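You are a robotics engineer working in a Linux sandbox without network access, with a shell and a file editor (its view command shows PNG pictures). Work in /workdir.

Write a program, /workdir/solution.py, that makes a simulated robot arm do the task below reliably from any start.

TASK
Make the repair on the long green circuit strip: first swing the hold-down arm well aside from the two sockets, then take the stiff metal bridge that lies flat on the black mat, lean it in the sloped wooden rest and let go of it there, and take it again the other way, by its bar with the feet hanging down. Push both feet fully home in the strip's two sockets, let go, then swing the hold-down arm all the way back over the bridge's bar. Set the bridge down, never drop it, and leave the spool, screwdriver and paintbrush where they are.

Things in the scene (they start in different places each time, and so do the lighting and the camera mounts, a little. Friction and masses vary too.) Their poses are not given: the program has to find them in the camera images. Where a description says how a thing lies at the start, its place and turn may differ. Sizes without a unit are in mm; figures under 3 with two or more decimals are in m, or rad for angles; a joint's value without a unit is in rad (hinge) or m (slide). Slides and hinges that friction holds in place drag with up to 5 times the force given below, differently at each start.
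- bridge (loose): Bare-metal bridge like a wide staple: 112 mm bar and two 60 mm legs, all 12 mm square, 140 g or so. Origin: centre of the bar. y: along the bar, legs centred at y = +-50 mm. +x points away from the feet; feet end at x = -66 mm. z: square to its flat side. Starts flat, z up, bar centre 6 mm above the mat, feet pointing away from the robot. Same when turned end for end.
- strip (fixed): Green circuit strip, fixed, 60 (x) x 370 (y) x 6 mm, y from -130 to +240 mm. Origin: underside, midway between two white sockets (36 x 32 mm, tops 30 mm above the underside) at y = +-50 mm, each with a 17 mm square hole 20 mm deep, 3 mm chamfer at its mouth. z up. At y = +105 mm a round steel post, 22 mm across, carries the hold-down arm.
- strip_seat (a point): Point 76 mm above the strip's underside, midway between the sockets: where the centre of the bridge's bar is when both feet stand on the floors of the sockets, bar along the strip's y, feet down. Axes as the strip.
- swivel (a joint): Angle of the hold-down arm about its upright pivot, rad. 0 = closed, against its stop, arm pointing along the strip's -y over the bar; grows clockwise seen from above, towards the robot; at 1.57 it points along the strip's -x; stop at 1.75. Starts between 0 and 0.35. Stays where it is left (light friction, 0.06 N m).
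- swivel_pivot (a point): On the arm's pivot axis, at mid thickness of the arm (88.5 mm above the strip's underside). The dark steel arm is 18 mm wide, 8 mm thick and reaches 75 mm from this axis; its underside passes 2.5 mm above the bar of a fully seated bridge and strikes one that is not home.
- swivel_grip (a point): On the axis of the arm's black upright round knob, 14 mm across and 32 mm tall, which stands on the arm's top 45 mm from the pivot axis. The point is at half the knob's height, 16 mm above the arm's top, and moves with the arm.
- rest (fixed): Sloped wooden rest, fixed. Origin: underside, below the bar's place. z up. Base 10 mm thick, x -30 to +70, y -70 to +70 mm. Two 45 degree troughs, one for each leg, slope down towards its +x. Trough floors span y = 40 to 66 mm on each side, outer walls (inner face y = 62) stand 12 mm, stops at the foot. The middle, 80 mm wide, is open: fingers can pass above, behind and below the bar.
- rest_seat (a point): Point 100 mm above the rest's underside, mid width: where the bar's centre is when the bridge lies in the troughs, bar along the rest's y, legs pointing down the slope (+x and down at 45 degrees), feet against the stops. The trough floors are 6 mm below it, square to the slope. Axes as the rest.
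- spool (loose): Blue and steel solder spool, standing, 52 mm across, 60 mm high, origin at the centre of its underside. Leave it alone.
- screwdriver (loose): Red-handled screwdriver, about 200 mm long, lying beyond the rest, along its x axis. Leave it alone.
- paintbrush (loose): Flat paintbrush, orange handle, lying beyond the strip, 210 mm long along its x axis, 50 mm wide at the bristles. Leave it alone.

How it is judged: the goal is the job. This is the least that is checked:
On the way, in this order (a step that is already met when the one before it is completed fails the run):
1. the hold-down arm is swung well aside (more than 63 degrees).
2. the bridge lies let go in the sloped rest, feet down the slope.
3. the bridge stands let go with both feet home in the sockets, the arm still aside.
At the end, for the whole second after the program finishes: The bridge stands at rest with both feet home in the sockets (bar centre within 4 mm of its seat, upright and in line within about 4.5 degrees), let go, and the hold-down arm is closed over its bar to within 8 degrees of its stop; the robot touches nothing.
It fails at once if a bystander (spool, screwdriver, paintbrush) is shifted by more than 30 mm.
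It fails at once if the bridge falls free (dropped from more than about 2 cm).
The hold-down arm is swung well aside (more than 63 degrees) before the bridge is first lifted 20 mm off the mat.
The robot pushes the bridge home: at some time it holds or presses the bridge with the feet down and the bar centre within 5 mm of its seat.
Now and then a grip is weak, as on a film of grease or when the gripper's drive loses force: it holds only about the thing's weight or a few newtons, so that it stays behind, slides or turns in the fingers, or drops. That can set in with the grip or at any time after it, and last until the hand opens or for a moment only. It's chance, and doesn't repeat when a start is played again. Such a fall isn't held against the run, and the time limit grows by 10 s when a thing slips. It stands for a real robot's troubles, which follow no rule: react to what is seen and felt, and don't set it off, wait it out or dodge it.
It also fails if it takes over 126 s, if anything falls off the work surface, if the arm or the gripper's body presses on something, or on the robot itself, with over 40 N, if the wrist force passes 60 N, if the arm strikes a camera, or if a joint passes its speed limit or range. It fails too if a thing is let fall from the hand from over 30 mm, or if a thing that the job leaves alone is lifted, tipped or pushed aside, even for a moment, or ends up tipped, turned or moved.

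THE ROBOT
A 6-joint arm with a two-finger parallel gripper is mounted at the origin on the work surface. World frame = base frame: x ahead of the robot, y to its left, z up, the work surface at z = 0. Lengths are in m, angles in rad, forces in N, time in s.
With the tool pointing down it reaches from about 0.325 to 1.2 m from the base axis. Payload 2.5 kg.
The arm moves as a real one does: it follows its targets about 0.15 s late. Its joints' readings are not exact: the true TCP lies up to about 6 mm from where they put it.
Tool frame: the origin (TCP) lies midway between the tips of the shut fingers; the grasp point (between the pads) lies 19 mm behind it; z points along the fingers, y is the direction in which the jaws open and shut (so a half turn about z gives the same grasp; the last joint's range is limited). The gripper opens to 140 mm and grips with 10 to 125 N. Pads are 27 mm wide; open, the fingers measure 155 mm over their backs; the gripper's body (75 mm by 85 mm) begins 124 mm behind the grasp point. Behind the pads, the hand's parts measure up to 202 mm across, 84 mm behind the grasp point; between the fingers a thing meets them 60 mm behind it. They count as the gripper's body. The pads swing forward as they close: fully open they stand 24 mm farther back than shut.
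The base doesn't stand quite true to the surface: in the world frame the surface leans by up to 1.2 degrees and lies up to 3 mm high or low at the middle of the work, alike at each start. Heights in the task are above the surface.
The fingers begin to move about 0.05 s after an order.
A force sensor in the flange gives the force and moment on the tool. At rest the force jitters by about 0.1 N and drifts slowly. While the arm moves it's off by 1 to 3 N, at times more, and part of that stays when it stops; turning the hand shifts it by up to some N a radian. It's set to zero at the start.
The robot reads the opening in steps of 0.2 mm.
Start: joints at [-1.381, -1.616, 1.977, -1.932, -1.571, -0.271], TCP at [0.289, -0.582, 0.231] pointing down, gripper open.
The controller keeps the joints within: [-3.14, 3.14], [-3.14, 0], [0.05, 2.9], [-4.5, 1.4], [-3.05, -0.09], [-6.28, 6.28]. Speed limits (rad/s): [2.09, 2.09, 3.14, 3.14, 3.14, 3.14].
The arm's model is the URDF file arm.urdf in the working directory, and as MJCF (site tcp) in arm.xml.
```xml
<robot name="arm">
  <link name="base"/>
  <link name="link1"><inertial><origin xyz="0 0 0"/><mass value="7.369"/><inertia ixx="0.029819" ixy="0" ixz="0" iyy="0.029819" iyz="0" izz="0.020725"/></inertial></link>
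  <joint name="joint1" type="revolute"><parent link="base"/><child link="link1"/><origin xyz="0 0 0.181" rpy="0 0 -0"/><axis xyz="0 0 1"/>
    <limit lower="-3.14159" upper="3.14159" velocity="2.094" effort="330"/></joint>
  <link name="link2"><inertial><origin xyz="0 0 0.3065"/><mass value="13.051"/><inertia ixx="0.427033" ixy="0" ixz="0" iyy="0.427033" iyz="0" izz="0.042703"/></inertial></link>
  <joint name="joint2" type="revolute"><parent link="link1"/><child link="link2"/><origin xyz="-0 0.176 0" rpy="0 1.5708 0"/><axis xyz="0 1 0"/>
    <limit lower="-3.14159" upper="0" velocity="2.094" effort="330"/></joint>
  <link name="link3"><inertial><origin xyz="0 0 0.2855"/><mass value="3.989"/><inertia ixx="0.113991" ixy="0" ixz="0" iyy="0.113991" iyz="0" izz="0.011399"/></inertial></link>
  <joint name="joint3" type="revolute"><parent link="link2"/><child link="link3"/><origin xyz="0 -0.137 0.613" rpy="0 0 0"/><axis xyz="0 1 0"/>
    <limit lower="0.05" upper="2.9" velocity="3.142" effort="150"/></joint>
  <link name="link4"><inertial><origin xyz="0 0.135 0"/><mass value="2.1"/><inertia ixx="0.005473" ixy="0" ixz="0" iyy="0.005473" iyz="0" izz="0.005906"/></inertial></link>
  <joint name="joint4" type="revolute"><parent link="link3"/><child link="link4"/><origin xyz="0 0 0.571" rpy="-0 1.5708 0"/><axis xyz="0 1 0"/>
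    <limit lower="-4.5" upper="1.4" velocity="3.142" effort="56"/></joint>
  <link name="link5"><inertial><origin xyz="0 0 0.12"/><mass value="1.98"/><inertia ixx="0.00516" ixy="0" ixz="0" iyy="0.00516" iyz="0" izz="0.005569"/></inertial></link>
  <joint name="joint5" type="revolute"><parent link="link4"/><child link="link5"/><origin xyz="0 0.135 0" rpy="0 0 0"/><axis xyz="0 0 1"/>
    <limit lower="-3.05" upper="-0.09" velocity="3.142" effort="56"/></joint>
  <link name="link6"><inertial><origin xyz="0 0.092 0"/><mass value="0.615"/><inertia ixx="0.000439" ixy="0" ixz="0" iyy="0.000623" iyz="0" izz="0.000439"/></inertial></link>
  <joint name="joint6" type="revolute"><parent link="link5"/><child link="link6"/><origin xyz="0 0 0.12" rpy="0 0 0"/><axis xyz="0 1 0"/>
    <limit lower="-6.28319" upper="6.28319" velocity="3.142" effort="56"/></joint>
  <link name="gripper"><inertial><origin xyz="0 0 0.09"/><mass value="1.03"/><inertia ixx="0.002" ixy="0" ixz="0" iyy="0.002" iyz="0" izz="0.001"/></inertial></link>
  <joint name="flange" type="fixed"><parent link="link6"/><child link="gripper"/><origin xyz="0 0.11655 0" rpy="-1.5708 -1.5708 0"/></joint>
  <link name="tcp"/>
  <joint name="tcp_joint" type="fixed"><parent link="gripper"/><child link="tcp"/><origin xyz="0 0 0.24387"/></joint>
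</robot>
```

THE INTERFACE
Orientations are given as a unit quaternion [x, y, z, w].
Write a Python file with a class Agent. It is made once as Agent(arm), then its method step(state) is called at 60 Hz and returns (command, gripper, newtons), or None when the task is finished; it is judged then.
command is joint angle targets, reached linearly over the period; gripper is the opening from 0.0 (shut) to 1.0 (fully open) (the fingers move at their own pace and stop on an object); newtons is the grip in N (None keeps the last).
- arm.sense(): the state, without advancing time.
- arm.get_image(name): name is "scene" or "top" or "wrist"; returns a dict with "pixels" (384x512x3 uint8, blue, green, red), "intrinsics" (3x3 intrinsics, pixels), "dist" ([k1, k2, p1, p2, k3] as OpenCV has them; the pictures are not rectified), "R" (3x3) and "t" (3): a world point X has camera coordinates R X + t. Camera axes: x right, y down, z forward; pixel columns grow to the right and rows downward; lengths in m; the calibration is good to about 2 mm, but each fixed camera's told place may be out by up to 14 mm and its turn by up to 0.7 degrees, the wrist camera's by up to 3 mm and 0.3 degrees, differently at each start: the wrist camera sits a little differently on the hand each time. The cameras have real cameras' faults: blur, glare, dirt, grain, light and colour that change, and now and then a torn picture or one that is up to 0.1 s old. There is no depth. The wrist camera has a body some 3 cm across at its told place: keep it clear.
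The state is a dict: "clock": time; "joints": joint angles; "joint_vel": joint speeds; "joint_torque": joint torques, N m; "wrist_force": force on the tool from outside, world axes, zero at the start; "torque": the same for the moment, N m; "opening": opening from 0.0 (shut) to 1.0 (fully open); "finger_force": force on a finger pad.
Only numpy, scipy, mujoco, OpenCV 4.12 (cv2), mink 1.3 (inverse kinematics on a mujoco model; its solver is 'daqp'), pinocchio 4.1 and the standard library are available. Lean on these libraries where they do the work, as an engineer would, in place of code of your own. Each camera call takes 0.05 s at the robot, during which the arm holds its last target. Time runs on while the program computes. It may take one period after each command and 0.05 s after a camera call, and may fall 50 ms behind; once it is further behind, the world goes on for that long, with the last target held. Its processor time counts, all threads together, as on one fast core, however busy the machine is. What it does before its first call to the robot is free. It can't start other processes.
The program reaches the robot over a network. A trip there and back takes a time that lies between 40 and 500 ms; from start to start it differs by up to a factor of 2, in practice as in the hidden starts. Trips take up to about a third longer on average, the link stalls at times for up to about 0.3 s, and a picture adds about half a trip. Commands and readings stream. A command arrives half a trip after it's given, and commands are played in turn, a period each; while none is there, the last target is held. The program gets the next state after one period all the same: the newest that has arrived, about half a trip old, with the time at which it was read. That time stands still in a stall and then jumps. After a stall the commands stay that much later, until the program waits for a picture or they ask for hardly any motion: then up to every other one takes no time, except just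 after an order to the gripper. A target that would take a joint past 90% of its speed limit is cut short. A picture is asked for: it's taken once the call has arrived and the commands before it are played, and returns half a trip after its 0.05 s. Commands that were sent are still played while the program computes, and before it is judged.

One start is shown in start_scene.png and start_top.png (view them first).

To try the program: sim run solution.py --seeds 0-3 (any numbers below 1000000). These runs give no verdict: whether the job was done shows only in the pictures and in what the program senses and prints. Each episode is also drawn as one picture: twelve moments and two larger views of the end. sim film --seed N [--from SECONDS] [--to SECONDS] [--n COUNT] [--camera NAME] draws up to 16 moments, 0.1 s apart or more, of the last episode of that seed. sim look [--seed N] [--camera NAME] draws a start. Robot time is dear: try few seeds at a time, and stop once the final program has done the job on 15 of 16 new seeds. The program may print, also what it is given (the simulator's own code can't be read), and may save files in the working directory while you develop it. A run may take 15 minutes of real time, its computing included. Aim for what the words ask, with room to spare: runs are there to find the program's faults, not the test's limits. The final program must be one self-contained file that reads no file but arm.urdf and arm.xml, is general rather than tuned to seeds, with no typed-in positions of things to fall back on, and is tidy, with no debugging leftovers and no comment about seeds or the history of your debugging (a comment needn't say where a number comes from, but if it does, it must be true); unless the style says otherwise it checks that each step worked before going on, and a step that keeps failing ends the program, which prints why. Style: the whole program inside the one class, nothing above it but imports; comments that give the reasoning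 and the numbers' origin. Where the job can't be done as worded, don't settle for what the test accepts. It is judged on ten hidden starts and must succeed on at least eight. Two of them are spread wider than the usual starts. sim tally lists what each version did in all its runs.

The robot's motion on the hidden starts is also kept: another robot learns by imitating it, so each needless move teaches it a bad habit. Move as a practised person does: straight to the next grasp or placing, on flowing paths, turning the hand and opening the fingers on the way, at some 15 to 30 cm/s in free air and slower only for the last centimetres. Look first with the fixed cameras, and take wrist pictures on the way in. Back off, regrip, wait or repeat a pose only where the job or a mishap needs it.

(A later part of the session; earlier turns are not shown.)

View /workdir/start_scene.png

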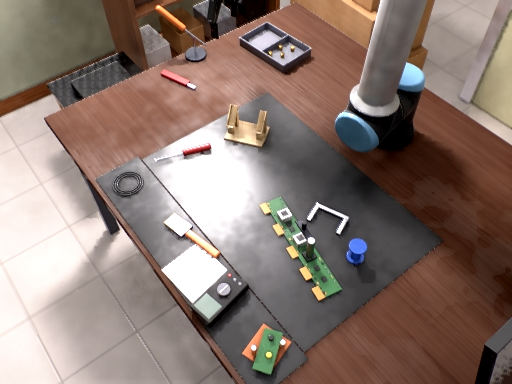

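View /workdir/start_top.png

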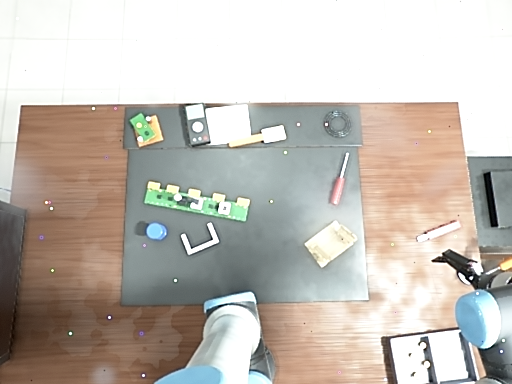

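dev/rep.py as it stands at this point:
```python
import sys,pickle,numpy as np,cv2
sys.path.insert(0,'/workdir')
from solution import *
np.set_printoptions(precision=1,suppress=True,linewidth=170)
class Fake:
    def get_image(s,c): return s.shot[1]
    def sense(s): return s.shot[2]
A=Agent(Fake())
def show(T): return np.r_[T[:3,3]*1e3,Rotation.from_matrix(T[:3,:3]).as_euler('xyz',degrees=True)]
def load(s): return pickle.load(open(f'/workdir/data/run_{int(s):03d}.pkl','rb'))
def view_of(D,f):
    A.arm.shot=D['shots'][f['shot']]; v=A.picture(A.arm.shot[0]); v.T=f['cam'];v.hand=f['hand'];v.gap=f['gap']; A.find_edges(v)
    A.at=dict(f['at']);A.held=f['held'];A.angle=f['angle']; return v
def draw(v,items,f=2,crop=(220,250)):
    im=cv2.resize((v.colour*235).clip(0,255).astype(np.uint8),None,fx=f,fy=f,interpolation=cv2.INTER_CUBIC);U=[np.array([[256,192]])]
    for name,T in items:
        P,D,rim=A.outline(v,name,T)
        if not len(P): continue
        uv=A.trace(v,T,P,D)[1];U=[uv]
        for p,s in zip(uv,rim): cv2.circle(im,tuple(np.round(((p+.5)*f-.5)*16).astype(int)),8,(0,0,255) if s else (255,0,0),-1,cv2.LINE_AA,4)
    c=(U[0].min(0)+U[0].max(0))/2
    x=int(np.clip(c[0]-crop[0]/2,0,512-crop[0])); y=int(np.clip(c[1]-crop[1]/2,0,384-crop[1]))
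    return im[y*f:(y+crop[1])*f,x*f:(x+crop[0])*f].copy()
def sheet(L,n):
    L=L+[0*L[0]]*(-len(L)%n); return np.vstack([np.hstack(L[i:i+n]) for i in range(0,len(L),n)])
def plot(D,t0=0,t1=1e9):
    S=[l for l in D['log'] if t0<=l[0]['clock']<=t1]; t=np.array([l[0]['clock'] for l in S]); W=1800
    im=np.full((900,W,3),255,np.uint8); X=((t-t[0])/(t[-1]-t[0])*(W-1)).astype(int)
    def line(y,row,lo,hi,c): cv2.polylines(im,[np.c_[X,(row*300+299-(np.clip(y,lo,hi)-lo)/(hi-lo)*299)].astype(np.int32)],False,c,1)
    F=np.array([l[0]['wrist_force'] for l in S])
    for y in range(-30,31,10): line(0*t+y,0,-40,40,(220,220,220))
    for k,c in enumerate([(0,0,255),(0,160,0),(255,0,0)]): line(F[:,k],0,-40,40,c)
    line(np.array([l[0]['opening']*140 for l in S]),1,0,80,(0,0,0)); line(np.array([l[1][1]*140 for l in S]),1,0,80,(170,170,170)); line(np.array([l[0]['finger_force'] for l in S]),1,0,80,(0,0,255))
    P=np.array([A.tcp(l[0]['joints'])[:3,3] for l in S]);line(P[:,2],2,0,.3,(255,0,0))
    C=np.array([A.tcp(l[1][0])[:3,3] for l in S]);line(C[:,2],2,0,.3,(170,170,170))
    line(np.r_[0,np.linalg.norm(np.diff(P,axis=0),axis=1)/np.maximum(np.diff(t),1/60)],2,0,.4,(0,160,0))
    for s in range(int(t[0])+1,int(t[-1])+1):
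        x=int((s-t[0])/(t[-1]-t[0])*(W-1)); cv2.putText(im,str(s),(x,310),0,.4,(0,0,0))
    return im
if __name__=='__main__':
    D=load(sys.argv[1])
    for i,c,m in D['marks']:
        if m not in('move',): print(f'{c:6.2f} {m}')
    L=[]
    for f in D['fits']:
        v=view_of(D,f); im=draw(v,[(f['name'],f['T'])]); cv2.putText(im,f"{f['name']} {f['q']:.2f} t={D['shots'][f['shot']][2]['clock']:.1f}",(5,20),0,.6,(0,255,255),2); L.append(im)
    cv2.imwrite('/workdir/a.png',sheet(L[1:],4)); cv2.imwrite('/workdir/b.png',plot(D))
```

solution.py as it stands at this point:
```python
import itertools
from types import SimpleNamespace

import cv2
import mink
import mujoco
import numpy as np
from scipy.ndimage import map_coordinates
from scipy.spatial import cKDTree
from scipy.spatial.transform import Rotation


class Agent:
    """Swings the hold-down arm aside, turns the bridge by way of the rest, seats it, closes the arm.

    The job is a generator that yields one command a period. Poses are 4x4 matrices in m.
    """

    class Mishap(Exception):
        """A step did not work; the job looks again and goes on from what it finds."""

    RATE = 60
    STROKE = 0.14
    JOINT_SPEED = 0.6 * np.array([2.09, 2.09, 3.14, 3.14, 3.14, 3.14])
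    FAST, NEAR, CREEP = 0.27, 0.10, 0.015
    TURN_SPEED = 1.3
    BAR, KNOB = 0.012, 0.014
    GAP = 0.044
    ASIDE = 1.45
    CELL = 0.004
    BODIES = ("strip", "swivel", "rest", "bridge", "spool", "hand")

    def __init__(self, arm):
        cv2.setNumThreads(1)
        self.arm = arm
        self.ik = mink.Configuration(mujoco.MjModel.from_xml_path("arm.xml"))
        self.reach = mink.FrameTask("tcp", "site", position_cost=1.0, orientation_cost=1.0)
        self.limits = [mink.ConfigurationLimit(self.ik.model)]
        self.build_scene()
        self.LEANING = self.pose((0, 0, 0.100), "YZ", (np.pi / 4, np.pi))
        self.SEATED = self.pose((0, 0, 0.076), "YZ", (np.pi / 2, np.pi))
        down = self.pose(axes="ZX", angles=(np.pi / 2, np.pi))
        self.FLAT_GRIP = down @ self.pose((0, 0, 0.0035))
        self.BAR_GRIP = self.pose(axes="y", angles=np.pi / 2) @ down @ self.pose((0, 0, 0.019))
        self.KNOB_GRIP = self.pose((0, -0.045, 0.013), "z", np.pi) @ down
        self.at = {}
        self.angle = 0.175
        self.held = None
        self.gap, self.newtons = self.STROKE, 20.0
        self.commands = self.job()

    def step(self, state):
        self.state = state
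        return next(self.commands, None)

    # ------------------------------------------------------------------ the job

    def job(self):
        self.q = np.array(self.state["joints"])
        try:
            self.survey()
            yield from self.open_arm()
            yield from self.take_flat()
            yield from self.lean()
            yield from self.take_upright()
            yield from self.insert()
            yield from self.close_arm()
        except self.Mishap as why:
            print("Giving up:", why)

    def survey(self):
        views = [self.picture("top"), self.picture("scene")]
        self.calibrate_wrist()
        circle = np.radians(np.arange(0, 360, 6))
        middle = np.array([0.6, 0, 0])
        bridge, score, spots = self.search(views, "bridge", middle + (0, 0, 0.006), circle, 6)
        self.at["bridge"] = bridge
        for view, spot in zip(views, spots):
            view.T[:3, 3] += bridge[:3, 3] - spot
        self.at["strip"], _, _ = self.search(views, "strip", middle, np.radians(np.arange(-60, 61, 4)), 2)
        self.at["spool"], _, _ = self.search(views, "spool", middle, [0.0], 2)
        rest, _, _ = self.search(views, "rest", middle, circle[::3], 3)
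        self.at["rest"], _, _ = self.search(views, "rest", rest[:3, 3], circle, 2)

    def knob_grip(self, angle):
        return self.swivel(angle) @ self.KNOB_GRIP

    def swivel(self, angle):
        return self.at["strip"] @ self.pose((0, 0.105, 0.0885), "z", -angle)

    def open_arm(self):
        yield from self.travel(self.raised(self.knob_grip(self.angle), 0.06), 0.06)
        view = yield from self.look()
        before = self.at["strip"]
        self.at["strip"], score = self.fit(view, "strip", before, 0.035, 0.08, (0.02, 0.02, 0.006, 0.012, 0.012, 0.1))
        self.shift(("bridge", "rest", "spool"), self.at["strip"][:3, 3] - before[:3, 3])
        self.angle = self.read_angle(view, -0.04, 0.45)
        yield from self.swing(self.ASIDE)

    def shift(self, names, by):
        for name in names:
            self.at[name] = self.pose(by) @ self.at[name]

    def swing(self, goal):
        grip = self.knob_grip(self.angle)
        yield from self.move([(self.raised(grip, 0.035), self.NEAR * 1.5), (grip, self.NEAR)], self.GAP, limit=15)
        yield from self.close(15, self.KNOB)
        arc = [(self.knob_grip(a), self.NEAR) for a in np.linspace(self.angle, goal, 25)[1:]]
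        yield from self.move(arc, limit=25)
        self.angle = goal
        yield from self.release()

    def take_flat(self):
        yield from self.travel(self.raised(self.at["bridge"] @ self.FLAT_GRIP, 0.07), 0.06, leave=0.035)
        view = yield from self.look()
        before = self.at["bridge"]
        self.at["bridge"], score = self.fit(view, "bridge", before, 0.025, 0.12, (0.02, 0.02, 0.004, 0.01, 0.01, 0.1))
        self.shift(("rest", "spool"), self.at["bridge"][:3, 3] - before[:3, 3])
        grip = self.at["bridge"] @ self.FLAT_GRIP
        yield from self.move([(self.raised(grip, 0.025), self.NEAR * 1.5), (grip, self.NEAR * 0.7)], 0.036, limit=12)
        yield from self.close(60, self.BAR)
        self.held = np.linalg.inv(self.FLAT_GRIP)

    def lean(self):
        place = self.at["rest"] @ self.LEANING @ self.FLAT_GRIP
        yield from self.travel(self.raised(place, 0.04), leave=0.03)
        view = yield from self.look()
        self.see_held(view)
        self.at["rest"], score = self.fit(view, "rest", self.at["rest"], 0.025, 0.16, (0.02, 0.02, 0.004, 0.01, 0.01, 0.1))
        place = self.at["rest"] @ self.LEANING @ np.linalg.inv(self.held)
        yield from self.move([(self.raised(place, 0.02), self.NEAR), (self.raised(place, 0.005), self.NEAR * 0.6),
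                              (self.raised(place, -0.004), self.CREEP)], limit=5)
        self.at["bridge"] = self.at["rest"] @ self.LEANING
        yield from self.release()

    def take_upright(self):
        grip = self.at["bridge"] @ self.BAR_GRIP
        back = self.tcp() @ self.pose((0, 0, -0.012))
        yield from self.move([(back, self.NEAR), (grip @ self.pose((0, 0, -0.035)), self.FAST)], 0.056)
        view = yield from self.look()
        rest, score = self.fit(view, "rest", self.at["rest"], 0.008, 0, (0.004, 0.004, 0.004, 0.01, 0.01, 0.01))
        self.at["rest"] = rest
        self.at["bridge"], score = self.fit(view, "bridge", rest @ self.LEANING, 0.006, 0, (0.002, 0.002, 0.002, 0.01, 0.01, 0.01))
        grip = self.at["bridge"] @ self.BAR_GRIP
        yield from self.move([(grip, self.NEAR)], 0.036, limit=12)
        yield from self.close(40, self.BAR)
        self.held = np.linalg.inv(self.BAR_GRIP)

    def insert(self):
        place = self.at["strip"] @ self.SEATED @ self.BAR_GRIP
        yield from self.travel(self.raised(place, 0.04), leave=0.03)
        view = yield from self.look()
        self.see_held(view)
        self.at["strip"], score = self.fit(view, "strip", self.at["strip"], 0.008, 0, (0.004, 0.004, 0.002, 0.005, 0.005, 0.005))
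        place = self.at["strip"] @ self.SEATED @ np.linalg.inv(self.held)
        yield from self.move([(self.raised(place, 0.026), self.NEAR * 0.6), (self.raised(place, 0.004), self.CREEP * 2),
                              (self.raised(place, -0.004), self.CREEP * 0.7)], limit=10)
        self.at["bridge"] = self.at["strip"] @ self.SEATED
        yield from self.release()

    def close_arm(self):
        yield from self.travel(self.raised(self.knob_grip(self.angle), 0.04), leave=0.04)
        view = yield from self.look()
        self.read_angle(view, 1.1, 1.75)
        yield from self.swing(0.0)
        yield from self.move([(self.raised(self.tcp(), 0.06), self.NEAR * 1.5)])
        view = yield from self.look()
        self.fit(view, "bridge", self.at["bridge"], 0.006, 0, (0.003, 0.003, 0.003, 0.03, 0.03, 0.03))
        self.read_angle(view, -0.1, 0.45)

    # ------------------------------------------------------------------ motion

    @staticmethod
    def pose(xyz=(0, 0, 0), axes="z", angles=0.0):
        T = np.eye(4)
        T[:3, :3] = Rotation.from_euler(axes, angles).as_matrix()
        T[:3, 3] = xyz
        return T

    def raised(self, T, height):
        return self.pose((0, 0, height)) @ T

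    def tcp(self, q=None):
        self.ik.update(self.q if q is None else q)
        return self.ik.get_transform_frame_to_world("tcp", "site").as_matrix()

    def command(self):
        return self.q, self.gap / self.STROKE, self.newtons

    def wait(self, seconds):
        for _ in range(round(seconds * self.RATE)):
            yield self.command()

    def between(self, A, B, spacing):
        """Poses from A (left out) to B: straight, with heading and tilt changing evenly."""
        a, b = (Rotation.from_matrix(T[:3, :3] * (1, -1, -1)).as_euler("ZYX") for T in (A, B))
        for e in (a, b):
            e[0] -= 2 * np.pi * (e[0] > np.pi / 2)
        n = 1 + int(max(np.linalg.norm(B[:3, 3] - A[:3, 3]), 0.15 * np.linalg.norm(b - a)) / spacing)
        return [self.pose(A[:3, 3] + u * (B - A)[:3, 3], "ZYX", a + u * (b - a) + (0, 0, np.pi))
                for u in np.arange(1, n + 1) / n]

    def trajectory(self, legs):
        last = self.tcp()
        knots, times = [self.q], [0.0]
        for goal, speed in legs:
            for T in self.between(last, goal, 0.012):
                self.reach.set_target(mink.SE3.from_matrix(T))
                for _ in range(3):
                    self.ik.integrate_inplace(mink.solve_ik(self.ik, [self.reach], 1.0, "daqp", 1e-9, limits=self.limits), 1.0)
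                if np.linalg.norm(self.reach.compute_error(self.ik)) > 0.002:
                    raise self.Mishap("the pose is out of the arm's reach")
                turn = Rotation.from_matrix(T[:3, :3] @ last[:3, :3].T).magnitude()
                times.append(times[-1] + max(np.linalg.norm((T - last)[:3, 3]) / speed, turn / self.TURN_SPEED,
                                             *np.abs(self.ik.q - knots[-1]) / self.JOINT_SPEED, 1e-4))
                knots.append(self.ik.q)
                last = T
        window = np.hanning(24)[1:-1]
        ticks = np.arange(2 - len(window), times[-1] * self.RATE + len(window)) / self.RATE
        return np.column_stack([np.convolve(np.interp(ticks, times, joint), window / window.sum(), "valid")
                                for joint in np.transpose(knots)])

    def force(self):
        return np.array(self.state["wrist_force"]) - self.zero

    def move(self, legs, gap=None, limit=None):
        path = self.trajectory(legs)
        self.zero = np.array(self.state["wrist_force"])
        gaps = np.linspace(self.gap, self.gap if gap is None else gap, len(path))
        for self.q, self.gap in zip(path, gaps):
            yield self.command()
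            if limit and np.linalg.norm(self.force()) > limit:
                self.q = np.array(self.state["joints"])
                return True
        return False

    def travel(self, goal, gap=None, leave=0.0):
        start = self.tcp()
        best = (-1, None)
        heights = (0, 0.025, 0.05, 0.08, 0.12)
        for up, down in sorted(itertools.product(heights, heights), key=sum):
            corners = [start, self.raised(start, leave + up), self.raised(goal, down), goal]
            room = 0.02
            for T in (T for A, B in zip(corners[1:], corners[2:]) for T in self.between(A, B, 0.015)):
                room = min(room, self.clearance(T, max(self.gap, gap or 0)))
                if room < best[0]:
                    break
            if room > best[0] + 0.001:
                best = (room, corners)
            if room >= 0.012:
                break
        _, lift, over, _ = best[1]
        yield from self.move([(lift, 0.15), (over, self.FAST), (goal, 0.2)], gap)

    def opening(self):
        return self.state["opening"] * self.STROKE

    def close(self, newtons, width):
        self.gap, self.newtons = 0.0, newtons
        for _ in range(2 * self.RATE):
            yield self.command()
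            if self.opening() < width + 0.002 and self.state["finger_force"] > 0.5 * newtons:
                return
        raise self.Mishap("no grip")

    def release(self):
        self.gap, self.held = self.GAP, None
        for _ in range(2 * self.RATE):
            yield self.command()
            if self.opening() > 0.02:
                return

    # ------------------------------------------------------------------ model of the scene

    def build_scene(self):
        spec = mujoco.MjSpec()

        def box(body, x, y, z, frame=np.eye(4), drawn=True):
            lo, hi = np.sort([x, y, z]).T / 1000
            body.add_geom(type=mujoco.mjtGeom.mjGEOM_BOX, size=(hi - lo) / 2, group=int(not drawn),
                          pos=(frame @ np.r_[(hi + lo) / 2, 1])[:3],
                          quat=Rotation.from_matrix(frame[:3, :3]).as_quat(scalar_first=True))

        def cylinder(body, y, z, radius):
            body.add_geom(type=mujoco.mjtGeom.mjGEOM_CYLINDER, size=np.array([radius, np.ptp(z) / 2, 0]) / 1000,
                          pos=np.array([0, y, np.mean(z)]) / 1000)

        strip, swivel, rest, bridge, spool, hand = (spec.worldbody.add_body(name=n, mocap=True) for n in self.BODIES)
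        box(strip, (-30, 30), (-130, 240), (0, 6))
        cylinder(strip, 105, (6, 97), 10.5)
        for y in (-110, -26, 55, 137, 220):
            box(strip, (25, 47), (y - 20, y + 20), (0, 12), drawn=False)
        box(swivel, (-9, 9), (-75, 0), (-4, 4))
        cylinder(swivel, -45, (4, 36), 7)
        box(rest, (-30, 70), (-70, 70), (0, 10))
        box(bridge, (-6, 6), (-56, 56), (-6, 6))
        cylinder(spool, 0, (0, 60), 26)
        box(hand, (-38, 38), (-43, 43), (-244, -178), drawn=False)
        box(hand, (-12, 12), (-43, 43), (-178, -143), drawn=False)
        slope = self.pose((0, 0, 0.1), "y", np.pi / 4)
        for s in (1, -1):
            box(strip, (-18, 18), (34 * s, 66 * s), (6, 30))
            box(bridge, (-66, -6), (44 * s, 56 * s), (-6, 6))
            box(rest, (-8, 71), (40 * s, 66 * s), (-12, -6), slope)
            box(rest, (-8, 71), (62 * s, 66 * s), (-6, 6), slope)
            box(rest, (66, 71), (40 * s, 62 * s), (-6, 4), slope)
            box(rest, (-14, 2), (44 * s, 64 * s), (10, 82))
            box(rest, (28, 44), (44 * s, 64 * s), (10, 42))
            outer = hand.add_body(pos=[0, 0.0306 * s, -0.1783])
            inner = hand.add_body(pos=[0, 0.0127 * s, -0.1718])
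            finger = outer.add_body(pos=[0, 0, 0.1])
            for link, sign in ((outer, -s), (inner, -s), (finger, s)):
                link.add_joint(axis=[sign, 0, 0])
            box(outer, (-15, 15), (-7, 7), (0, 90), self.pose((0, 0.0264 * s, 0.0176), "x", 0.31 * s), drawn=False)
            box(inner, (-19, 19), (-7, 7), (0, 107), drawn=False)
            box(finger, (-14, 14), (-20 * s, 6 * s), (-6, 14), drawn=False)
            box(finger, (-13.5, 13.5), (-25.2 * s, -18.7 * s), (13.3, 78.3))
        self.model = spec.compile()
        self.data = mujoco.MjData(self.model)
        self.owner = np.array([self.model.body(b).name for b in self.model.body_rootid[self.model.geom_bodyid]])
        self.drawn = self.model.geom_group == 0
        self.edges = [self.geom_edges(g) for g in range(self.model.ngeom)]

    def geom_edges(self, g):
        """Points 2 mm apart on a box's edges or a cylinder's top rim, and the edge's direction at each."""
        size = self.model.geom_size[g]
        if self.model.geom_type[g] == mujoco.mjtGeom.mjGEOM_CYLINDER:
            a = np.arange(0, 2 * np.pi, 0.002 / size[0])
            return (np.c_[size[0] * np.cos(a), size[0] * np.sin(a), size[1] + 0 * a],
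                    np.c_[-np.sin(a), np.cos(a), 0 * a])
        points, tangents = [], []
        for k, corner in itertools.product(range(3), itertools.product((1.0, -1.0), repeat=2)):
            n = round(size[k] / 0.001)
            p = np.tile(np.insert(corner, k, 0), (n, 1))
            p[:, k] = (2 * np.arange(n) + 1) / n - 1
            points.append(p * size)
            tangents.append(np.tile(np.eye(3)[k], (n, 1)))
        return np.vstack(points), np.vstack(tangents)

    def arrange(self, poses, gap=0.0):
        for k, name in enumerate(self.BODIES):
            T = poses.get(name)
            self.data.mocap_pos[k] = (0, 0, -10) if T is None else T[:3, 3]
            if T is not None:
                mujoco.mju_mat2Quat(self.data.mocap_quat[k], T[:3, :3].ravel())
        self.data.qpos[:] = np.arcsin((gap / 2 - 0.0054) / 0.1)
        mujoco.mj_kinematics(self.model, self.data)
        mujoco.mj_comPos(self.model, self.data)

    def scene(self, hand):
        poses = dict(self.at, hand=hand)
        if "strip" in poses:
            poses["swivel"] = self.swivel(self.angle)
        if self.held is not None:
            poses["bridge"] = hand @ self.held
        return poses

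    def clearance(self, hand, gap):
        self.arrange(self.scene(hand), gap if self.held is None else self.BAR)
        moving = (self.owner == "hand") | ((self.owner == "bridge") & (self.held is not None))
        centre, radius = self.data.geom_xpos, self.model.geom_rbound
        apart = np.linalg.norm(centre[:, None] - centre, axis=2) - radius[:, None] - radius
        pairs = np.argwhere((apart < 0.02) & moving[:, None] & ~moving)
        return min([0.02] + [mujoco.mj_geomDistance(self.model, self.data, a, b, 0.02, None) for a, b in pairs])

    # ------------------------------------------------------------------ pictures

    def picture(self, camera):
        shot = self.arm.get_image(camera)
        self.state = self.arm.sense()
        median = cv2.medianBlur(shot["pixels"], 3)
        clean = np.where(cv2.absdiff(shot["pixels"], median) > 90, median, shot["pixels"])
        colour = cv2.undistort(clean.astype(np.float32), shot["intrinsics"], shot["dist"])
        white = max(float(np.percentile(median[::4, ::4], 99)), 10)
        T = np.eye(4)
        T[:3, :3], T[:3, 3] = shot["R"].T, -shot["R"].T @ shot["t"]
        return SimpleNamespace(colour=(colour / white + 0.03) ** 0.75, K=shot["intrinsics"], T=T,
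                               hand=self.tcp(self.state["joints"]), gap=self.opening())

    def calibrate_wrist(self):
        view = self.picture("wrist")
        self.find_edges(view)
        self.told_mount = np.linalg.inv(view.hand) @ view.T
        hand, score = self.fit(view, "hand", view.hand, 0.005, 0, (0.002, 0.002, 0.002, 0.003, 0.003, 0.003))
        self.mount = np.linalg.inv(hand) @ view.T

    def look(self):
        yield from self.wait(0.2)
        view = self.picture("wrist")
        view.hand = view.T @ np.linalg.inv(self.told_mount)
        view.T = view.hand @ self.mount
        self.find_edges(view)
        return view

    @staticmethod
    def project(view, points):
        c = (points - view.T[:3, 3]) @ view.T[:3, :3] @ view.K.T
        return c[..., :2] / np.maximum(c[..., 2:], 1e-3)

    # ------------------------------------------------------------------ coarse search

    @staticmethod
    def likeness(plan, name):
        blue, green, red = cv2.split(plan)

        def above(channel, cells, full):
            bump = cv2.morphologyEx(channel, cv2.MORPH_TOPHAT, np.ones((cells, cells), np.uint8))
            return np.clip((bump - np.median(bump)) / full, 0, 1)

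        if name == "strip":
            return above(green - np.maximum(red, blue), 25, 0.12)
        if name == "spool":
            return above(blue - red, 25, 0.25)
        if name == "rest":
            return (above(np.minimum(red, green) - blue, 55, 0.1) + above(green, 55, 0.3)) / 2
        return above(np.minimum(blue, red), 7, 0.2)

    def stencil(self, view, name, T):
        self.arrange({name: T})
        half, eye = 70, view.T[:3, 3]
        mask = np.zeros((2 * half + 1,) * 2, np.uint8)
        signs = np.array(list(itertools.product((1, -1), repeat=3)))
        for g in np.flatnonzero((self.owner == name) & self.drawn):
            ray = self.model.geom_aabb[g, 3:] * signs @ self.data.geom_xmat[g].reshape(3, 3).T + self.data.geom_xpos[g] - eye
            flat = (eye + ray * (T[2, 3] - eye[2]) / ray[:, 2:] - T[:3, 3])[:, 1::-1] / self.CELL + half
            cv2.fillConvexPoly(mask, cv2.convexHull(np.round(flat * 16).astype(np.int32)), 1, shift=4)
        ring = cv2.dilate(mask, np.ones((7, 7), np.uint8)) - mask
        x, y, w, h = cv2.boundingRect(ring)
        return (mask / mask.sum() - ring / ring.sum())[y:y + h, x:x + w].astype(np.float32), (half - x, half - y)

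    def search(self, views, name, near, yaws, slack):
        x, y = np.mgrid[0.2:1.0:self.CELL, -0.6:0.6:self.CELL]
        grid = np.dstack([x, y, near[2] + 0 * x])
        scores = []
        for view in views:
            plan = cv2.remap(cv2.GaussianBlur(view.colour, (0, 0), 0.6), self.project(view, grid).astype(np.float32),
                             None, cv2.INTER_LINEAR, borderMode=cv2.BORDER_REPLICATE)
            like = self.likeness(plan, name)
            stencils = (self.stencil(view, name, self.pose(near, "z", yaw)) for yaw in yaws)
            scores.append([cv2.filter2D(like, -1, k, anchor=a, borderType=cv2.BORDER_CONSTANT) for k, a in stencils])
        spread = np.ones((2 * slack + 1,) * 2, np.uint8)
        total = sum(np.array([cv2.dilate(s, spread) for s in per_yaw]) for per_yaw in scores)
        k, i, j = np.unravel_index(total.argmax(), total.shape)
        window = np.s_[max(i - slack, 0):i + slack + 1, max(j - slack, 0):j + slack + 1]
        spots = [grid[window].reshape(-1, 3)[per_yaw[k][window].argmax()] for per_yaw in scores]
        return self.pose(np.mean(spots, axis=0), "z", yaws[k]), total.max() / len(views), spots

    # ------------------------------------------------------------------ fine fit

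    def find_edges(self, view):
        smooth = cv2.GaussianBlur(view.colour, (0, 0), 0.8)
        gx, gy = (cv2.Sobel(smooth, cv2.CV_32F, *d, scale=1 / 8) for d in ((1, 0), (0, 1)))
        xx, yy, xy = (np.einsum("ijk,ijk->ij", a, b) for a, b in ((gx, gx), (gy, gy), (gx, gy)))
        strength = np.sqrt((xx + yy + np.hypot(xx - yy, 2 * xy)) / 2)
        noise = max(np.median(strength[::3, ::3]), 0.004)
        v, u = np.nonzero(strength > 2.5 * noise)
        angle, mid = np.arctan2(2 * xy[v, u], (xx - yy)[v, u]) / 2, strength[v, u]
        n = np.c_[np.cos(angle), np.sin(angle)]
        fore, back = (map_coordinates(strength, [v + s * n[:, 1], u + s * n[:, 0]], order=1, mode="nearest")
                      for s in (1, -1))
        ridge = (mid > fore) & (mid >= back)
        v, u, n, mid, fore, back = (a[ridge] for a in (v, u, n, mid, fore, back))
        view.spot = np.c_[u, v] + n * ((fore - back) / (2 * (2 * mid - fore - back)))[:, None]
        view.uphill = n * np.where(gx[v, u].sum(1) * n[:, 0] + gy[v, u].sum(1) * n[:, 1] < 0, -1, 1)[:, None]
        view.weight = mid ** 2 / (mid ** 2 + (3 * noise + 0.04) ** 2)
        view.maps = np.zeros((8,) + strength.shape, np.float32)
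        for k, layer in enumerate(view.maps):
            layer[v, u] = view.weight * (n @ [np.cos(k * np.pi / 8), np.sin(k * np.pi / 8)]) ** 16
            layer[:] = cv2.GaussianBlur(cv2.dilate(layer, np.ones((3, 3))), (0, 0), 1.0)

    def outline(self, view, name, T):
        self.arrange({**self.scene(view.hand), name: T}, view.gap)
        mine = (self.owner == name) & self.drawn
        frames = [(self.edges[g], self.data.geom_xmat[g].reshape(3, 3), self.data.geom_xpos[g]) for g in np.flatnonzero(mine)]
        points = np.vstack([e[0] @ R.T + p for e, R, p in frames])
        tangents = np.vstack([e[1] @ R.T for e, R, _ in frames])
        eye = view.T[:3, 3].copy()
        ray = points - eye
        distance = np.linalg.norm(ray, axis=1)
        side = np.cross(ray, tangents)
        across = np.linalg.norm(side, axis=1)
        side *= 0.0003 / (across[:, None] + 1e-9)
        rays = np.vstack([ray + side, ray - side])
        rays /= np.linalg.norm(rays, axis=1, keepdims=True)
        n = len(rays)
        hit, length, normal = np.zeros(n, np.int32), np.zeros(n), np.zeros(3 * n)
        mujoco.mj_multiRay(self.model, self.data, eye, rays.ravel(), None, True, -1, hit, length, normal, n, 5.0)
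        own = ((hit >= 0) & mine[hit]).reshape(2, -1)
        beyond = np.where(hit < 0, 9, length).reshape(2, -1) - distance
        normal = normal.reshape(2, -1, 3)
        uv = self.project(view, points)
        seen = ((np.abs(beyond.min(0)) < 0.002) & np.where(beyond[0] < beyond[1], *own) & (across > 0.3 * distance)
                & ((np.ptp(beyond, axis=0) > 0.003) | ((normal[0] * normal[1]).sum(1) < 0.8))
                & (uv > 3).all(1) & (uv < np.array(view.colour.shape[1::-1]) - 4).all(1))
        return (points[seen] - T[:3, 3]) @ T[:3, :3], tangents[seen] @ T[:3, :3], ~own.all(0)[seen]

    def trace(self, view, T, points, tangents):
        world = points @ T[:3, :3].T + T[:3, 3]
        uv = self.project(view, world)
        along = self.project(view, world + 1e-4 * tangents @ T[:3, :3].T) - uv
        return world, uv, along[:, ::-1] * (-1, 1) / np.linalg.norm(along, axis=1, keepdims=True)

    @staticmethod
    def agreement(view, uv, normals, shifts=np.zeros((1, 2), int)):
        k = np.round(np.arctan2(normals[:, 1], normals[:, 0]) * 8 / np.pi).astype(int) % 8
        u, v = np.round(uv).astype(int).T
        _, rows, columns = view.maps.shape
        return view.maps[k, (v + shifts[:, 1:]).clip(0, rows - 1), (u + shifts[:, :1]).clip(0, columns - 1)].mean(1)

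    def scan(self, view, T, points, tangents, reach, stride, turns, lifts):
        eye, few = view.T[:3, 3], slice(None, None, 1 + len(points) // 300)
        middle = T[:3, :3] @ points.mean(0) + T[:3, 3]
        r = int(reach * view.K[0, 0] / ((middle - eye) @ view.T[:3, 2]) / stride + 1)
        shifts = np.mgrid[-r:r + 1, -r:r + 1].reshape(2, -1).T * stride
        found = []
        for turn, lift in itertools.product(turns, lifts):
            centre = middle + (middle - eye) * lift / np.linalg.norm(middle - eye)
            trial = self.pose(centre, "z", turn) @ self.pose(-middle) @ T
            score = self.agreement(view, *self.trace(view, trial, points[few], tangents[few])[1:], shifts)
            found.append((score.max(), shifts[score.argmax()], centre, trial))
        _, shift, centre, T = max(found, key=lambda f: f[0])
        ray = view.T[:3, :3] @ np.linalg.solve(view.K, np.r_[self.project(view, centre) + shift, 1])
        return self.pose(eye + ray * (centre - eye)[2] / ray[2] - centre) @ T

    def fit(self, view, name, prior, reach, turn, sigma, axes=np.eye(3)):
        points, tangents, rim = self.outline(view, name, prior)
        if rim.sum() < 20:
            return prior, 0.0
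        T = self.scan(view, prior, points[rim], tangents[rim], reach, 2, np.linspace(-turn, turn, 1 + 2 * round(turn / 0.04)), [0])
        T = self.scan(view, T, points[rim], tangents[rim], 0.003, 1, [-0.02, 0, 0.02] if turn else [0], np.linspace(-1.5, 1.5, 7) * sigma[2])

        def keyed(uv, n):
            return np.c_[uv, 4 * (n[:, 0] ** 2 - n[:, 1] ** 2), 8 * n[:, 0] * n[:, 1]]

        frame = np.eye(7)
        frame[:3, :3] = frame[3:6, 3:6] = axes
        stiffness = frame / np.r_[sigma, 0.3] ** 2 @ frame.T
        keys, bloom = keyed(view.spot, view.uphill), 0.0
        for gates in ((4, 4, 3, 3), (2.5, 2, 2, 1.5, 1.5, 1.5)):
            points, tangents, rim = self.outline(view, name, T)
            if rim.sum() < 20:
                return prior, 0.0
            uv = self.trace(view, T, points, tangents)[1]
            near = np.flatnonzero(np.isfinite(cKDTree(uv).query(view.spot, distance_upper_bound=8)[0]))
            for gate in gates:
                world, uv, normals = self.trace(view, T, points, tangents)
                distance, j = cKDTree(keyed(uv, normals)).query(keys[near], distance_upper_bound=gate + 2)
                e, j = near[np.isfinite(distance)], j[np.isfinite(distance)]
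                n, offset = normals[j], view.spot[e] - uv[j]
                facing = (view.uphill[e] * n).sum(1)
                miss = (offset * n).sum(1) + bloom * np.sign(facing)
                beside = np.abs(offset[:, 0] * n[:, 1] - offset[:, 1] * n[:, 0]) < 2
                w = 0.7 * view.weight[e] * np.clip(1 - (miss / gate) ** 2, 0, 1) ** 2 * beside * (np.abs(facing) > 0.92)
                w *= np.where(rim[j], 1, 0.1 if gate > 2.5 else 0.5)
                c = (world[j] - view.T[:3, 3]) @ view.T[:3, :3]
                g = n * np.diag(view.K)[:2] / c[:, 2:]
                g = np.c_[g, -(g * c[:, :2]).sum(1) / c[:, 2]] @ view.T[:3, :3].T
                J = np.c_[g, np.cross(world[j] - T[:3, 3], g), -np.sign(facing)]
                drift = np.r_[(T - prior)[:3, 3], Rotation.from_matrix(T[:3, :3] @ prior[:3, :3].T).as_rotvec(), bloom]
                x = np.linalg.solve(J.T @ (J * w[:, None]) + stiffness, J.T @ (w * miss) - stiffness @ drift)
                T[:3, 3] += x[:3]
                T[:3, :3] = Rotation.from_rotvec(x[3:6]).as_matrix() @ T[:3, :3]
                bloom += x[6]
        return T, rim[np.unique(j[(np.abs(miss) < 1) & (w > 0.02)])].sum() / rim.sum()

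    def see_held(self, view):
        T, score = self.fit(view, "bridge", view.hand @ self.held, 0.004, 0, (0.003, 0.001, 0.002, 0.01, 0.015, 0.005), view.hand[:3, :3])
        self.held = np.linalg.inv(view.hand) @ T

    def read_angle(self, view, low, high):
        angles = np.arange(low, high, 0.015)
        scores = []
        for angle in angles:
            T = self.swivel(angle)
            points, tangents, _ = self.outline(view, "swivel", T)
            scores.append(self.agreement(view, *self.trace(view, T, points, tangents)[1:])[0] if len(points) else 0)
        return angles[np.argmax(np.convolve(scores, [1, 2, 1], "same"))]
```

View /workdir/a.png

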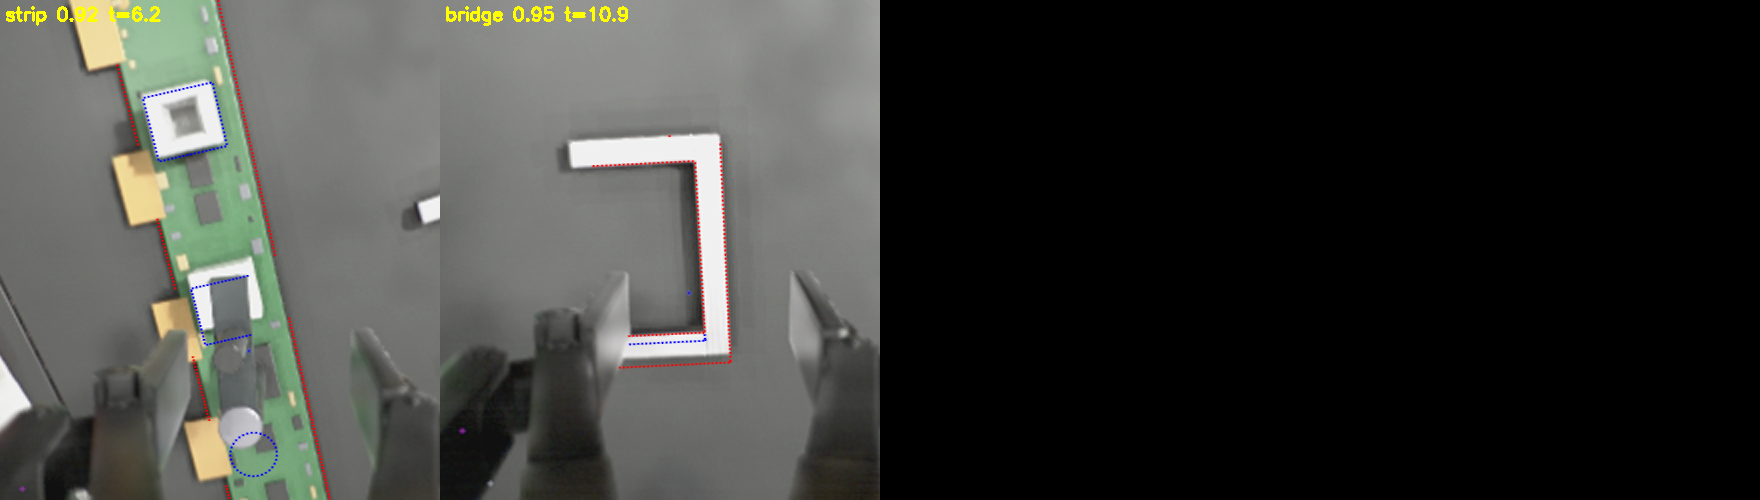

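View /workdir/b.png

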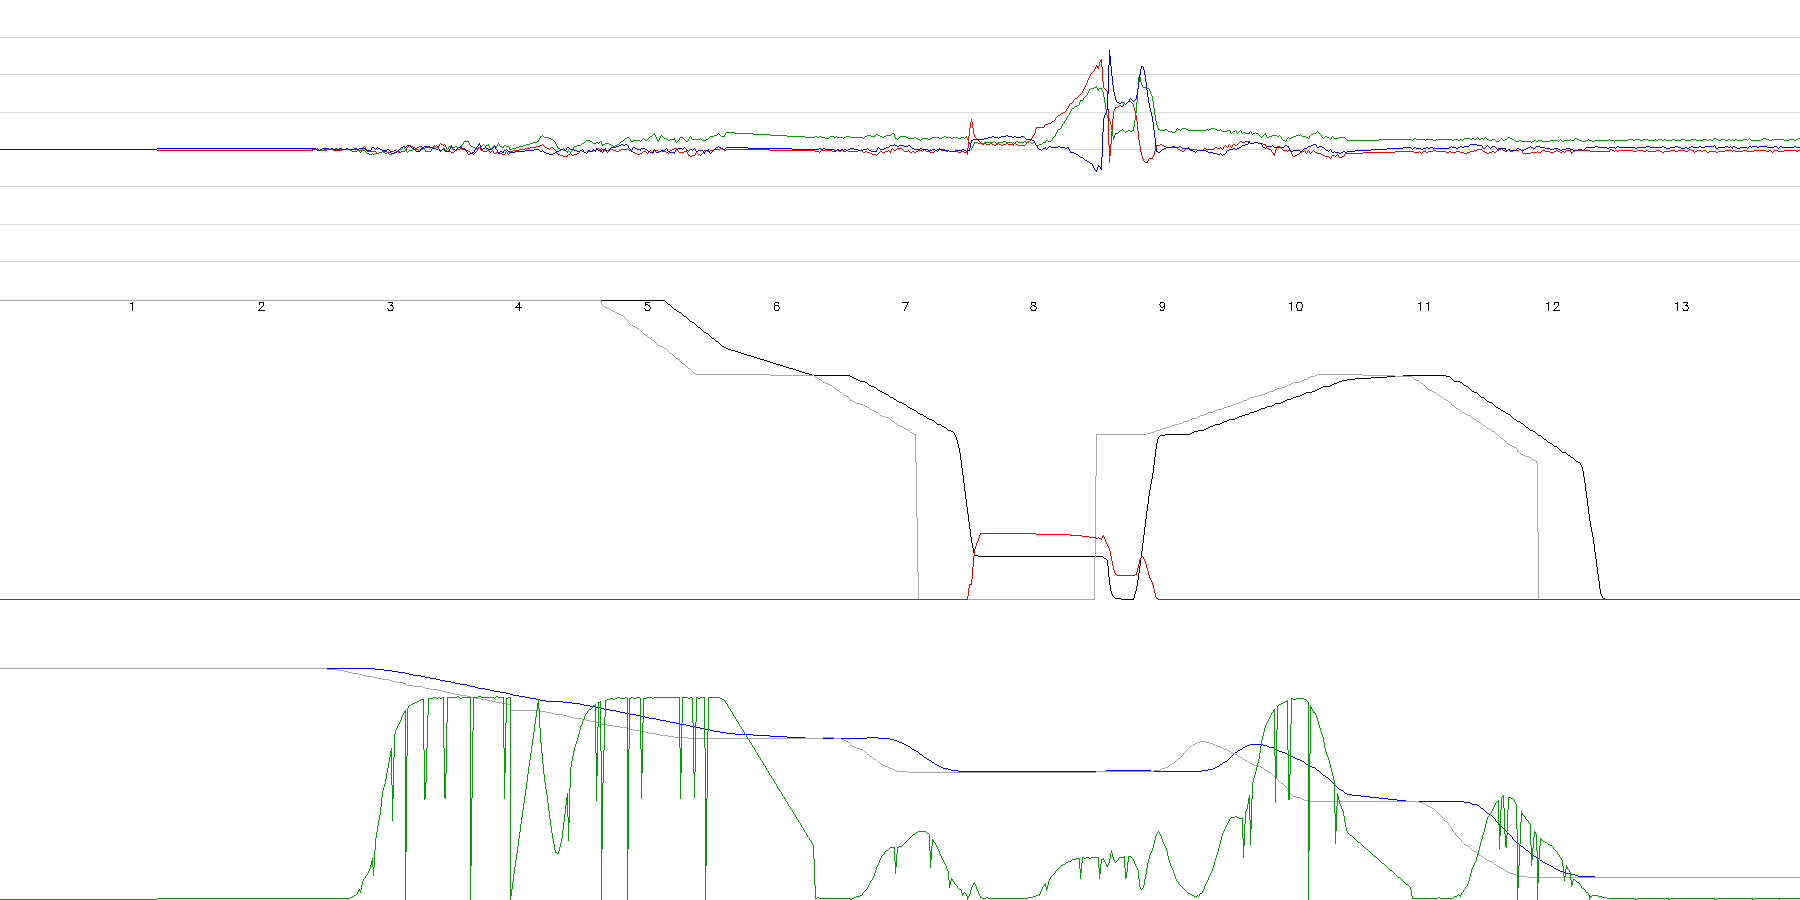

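```bash
cd /workdir; python -c "import mujoco;print(mujoco.mj_ray.__doc__)"; python - <<'E'
s=open('solution.py').read()
s=s.replace('''        n = len(rays)
        hit, length, normal = np.zeros(n, np.int32), np.zeros(n), np.zeros(3 * n)
        mujoco.mj_multiRay(self.model, self.data, eye, rays.ravel(), None, True, -1, hit, length, normal, n, 5.0)
''','''        hit, normal = np.zeros((len(rays), 1), np.int32), np.zeros_like(rays)
        length = np.array([mujoco.mj_ray(self.model, self.data, eye, r, None, True, -1, h, n)
                           for r, h, n in zip(rays, hit, normal)])
        hit = hit[:, 0]
        stuff = np.where(hit < 0, "mat", self.stuff[hit]).reshape(2, -1)
''')
s=s.replace("~own.all(0)[seen]","(stuff[0] != stuff[1])[seen]")
s=s.replace('''        self.drawn = self''','''        self.stuff = np.array([self.model.geom(g).name or self.owner[g] for g in range(self.model.ngeom)])
        self.drawn = self''')
s=s.replace("frame=np.eye(4), drawn=True):","frame=np.eye(4), drawn=True, name=\"\"):").replace("size=(hi - lo) / 2, group=int(not drawn),","size=(hi - lo) / 2, group=int(not drawn), name=name,")
s=s.replace("box(strip, (-30, 30), (-130, 240), (0, 6))",'box(strip, (-30, 30), (-130, 240), (0, 6), name="board")')
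open('solution.py','w').write(s)
E
cat > dev/refit.py <<'E'
import sys; sys.path.insert(0,'/workdir/dev')
from rep import *; import time
L=[]
for s in sys.argv[1:]:
    D=load(s)
    for f in D['fits']:
        v=view_of(D,f); t=time.process_time(); T,q=A.fit(v,f['name'],f['prior'],*f['a'],**f['k']); t=time.process_time()-t
        print(s,f['name'],f"{f['q']:.2f}->{q:.2f}",show(T),'vs old',show(np.linalg.inv(f['T'])@T),f'{t:.2f}s')
        if f['name']!='hand':
            im=draw(v,[(f['name'],T)]); cv2.putText(im,f"{s} {f['name']} {q:.2f}",(5,20),0,.6,(0,255,255),2); L.append(im)
cv2.imwrite('/workdir/a.png',sheet(L,4))
E
python dev/refit.py 4
```

View /workdir/a.png

```text
mj_ray(m: mujoco._structs.MjModel, d: mujoco._structs.MjData, pnt: typing.Annotated[numpy.typing.NDArray[numpy.float64], "[3, 1]"], vec: typing.Annotated[numpy.typing.NDArray[numpy.float64], "[3, 1]"], geomgroup: typing.Annotated[numpy.typing.NDArray[numpy.uint8], "[6, 1]"] | None, flg_static: bool, bodyexclude: typing.SupportsInt | typing.SupportsIndex, geomid: typing.Annotated[numpy.typing.NDArray[numpy.int32], "[1, 1]", "flags.writeable"] | None, normal: typing.Annotated[numpy.typing.NDArray[numpy.float64], "[3, 1]", "flags.writeable"] | None = None) -> float

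Intersect ray (pnt+x*vec, x>=0) with visible geoms, except geoms in bodyexclude. Return distance (x) to nearest surface, or -1 if no intersection. geomgroup, flg_static are as in mjvOption; geomgroup==NULL skips group exclusion.

4 hand 0.80->0.80 [ 290.9 -583.   229.  -179.9   -0.   -63.4] vs old [ 0. -0.  0. -0.  0. -0.] 0.01s
4 strip 0.92->0.91 [636.2  -3.2   0.2  -0.3   0.5  -9.7] vs old [  1.8  -5.5 -25.1  -1.    2.4  -0.1] 0.04s
4 bridge 0.95->0.91 [458.7 100.1  25.2   0.3  -0.  176.7] vs old [-0.  -0.  -0.1 -0.  -0.   0. ] 0.03s
```

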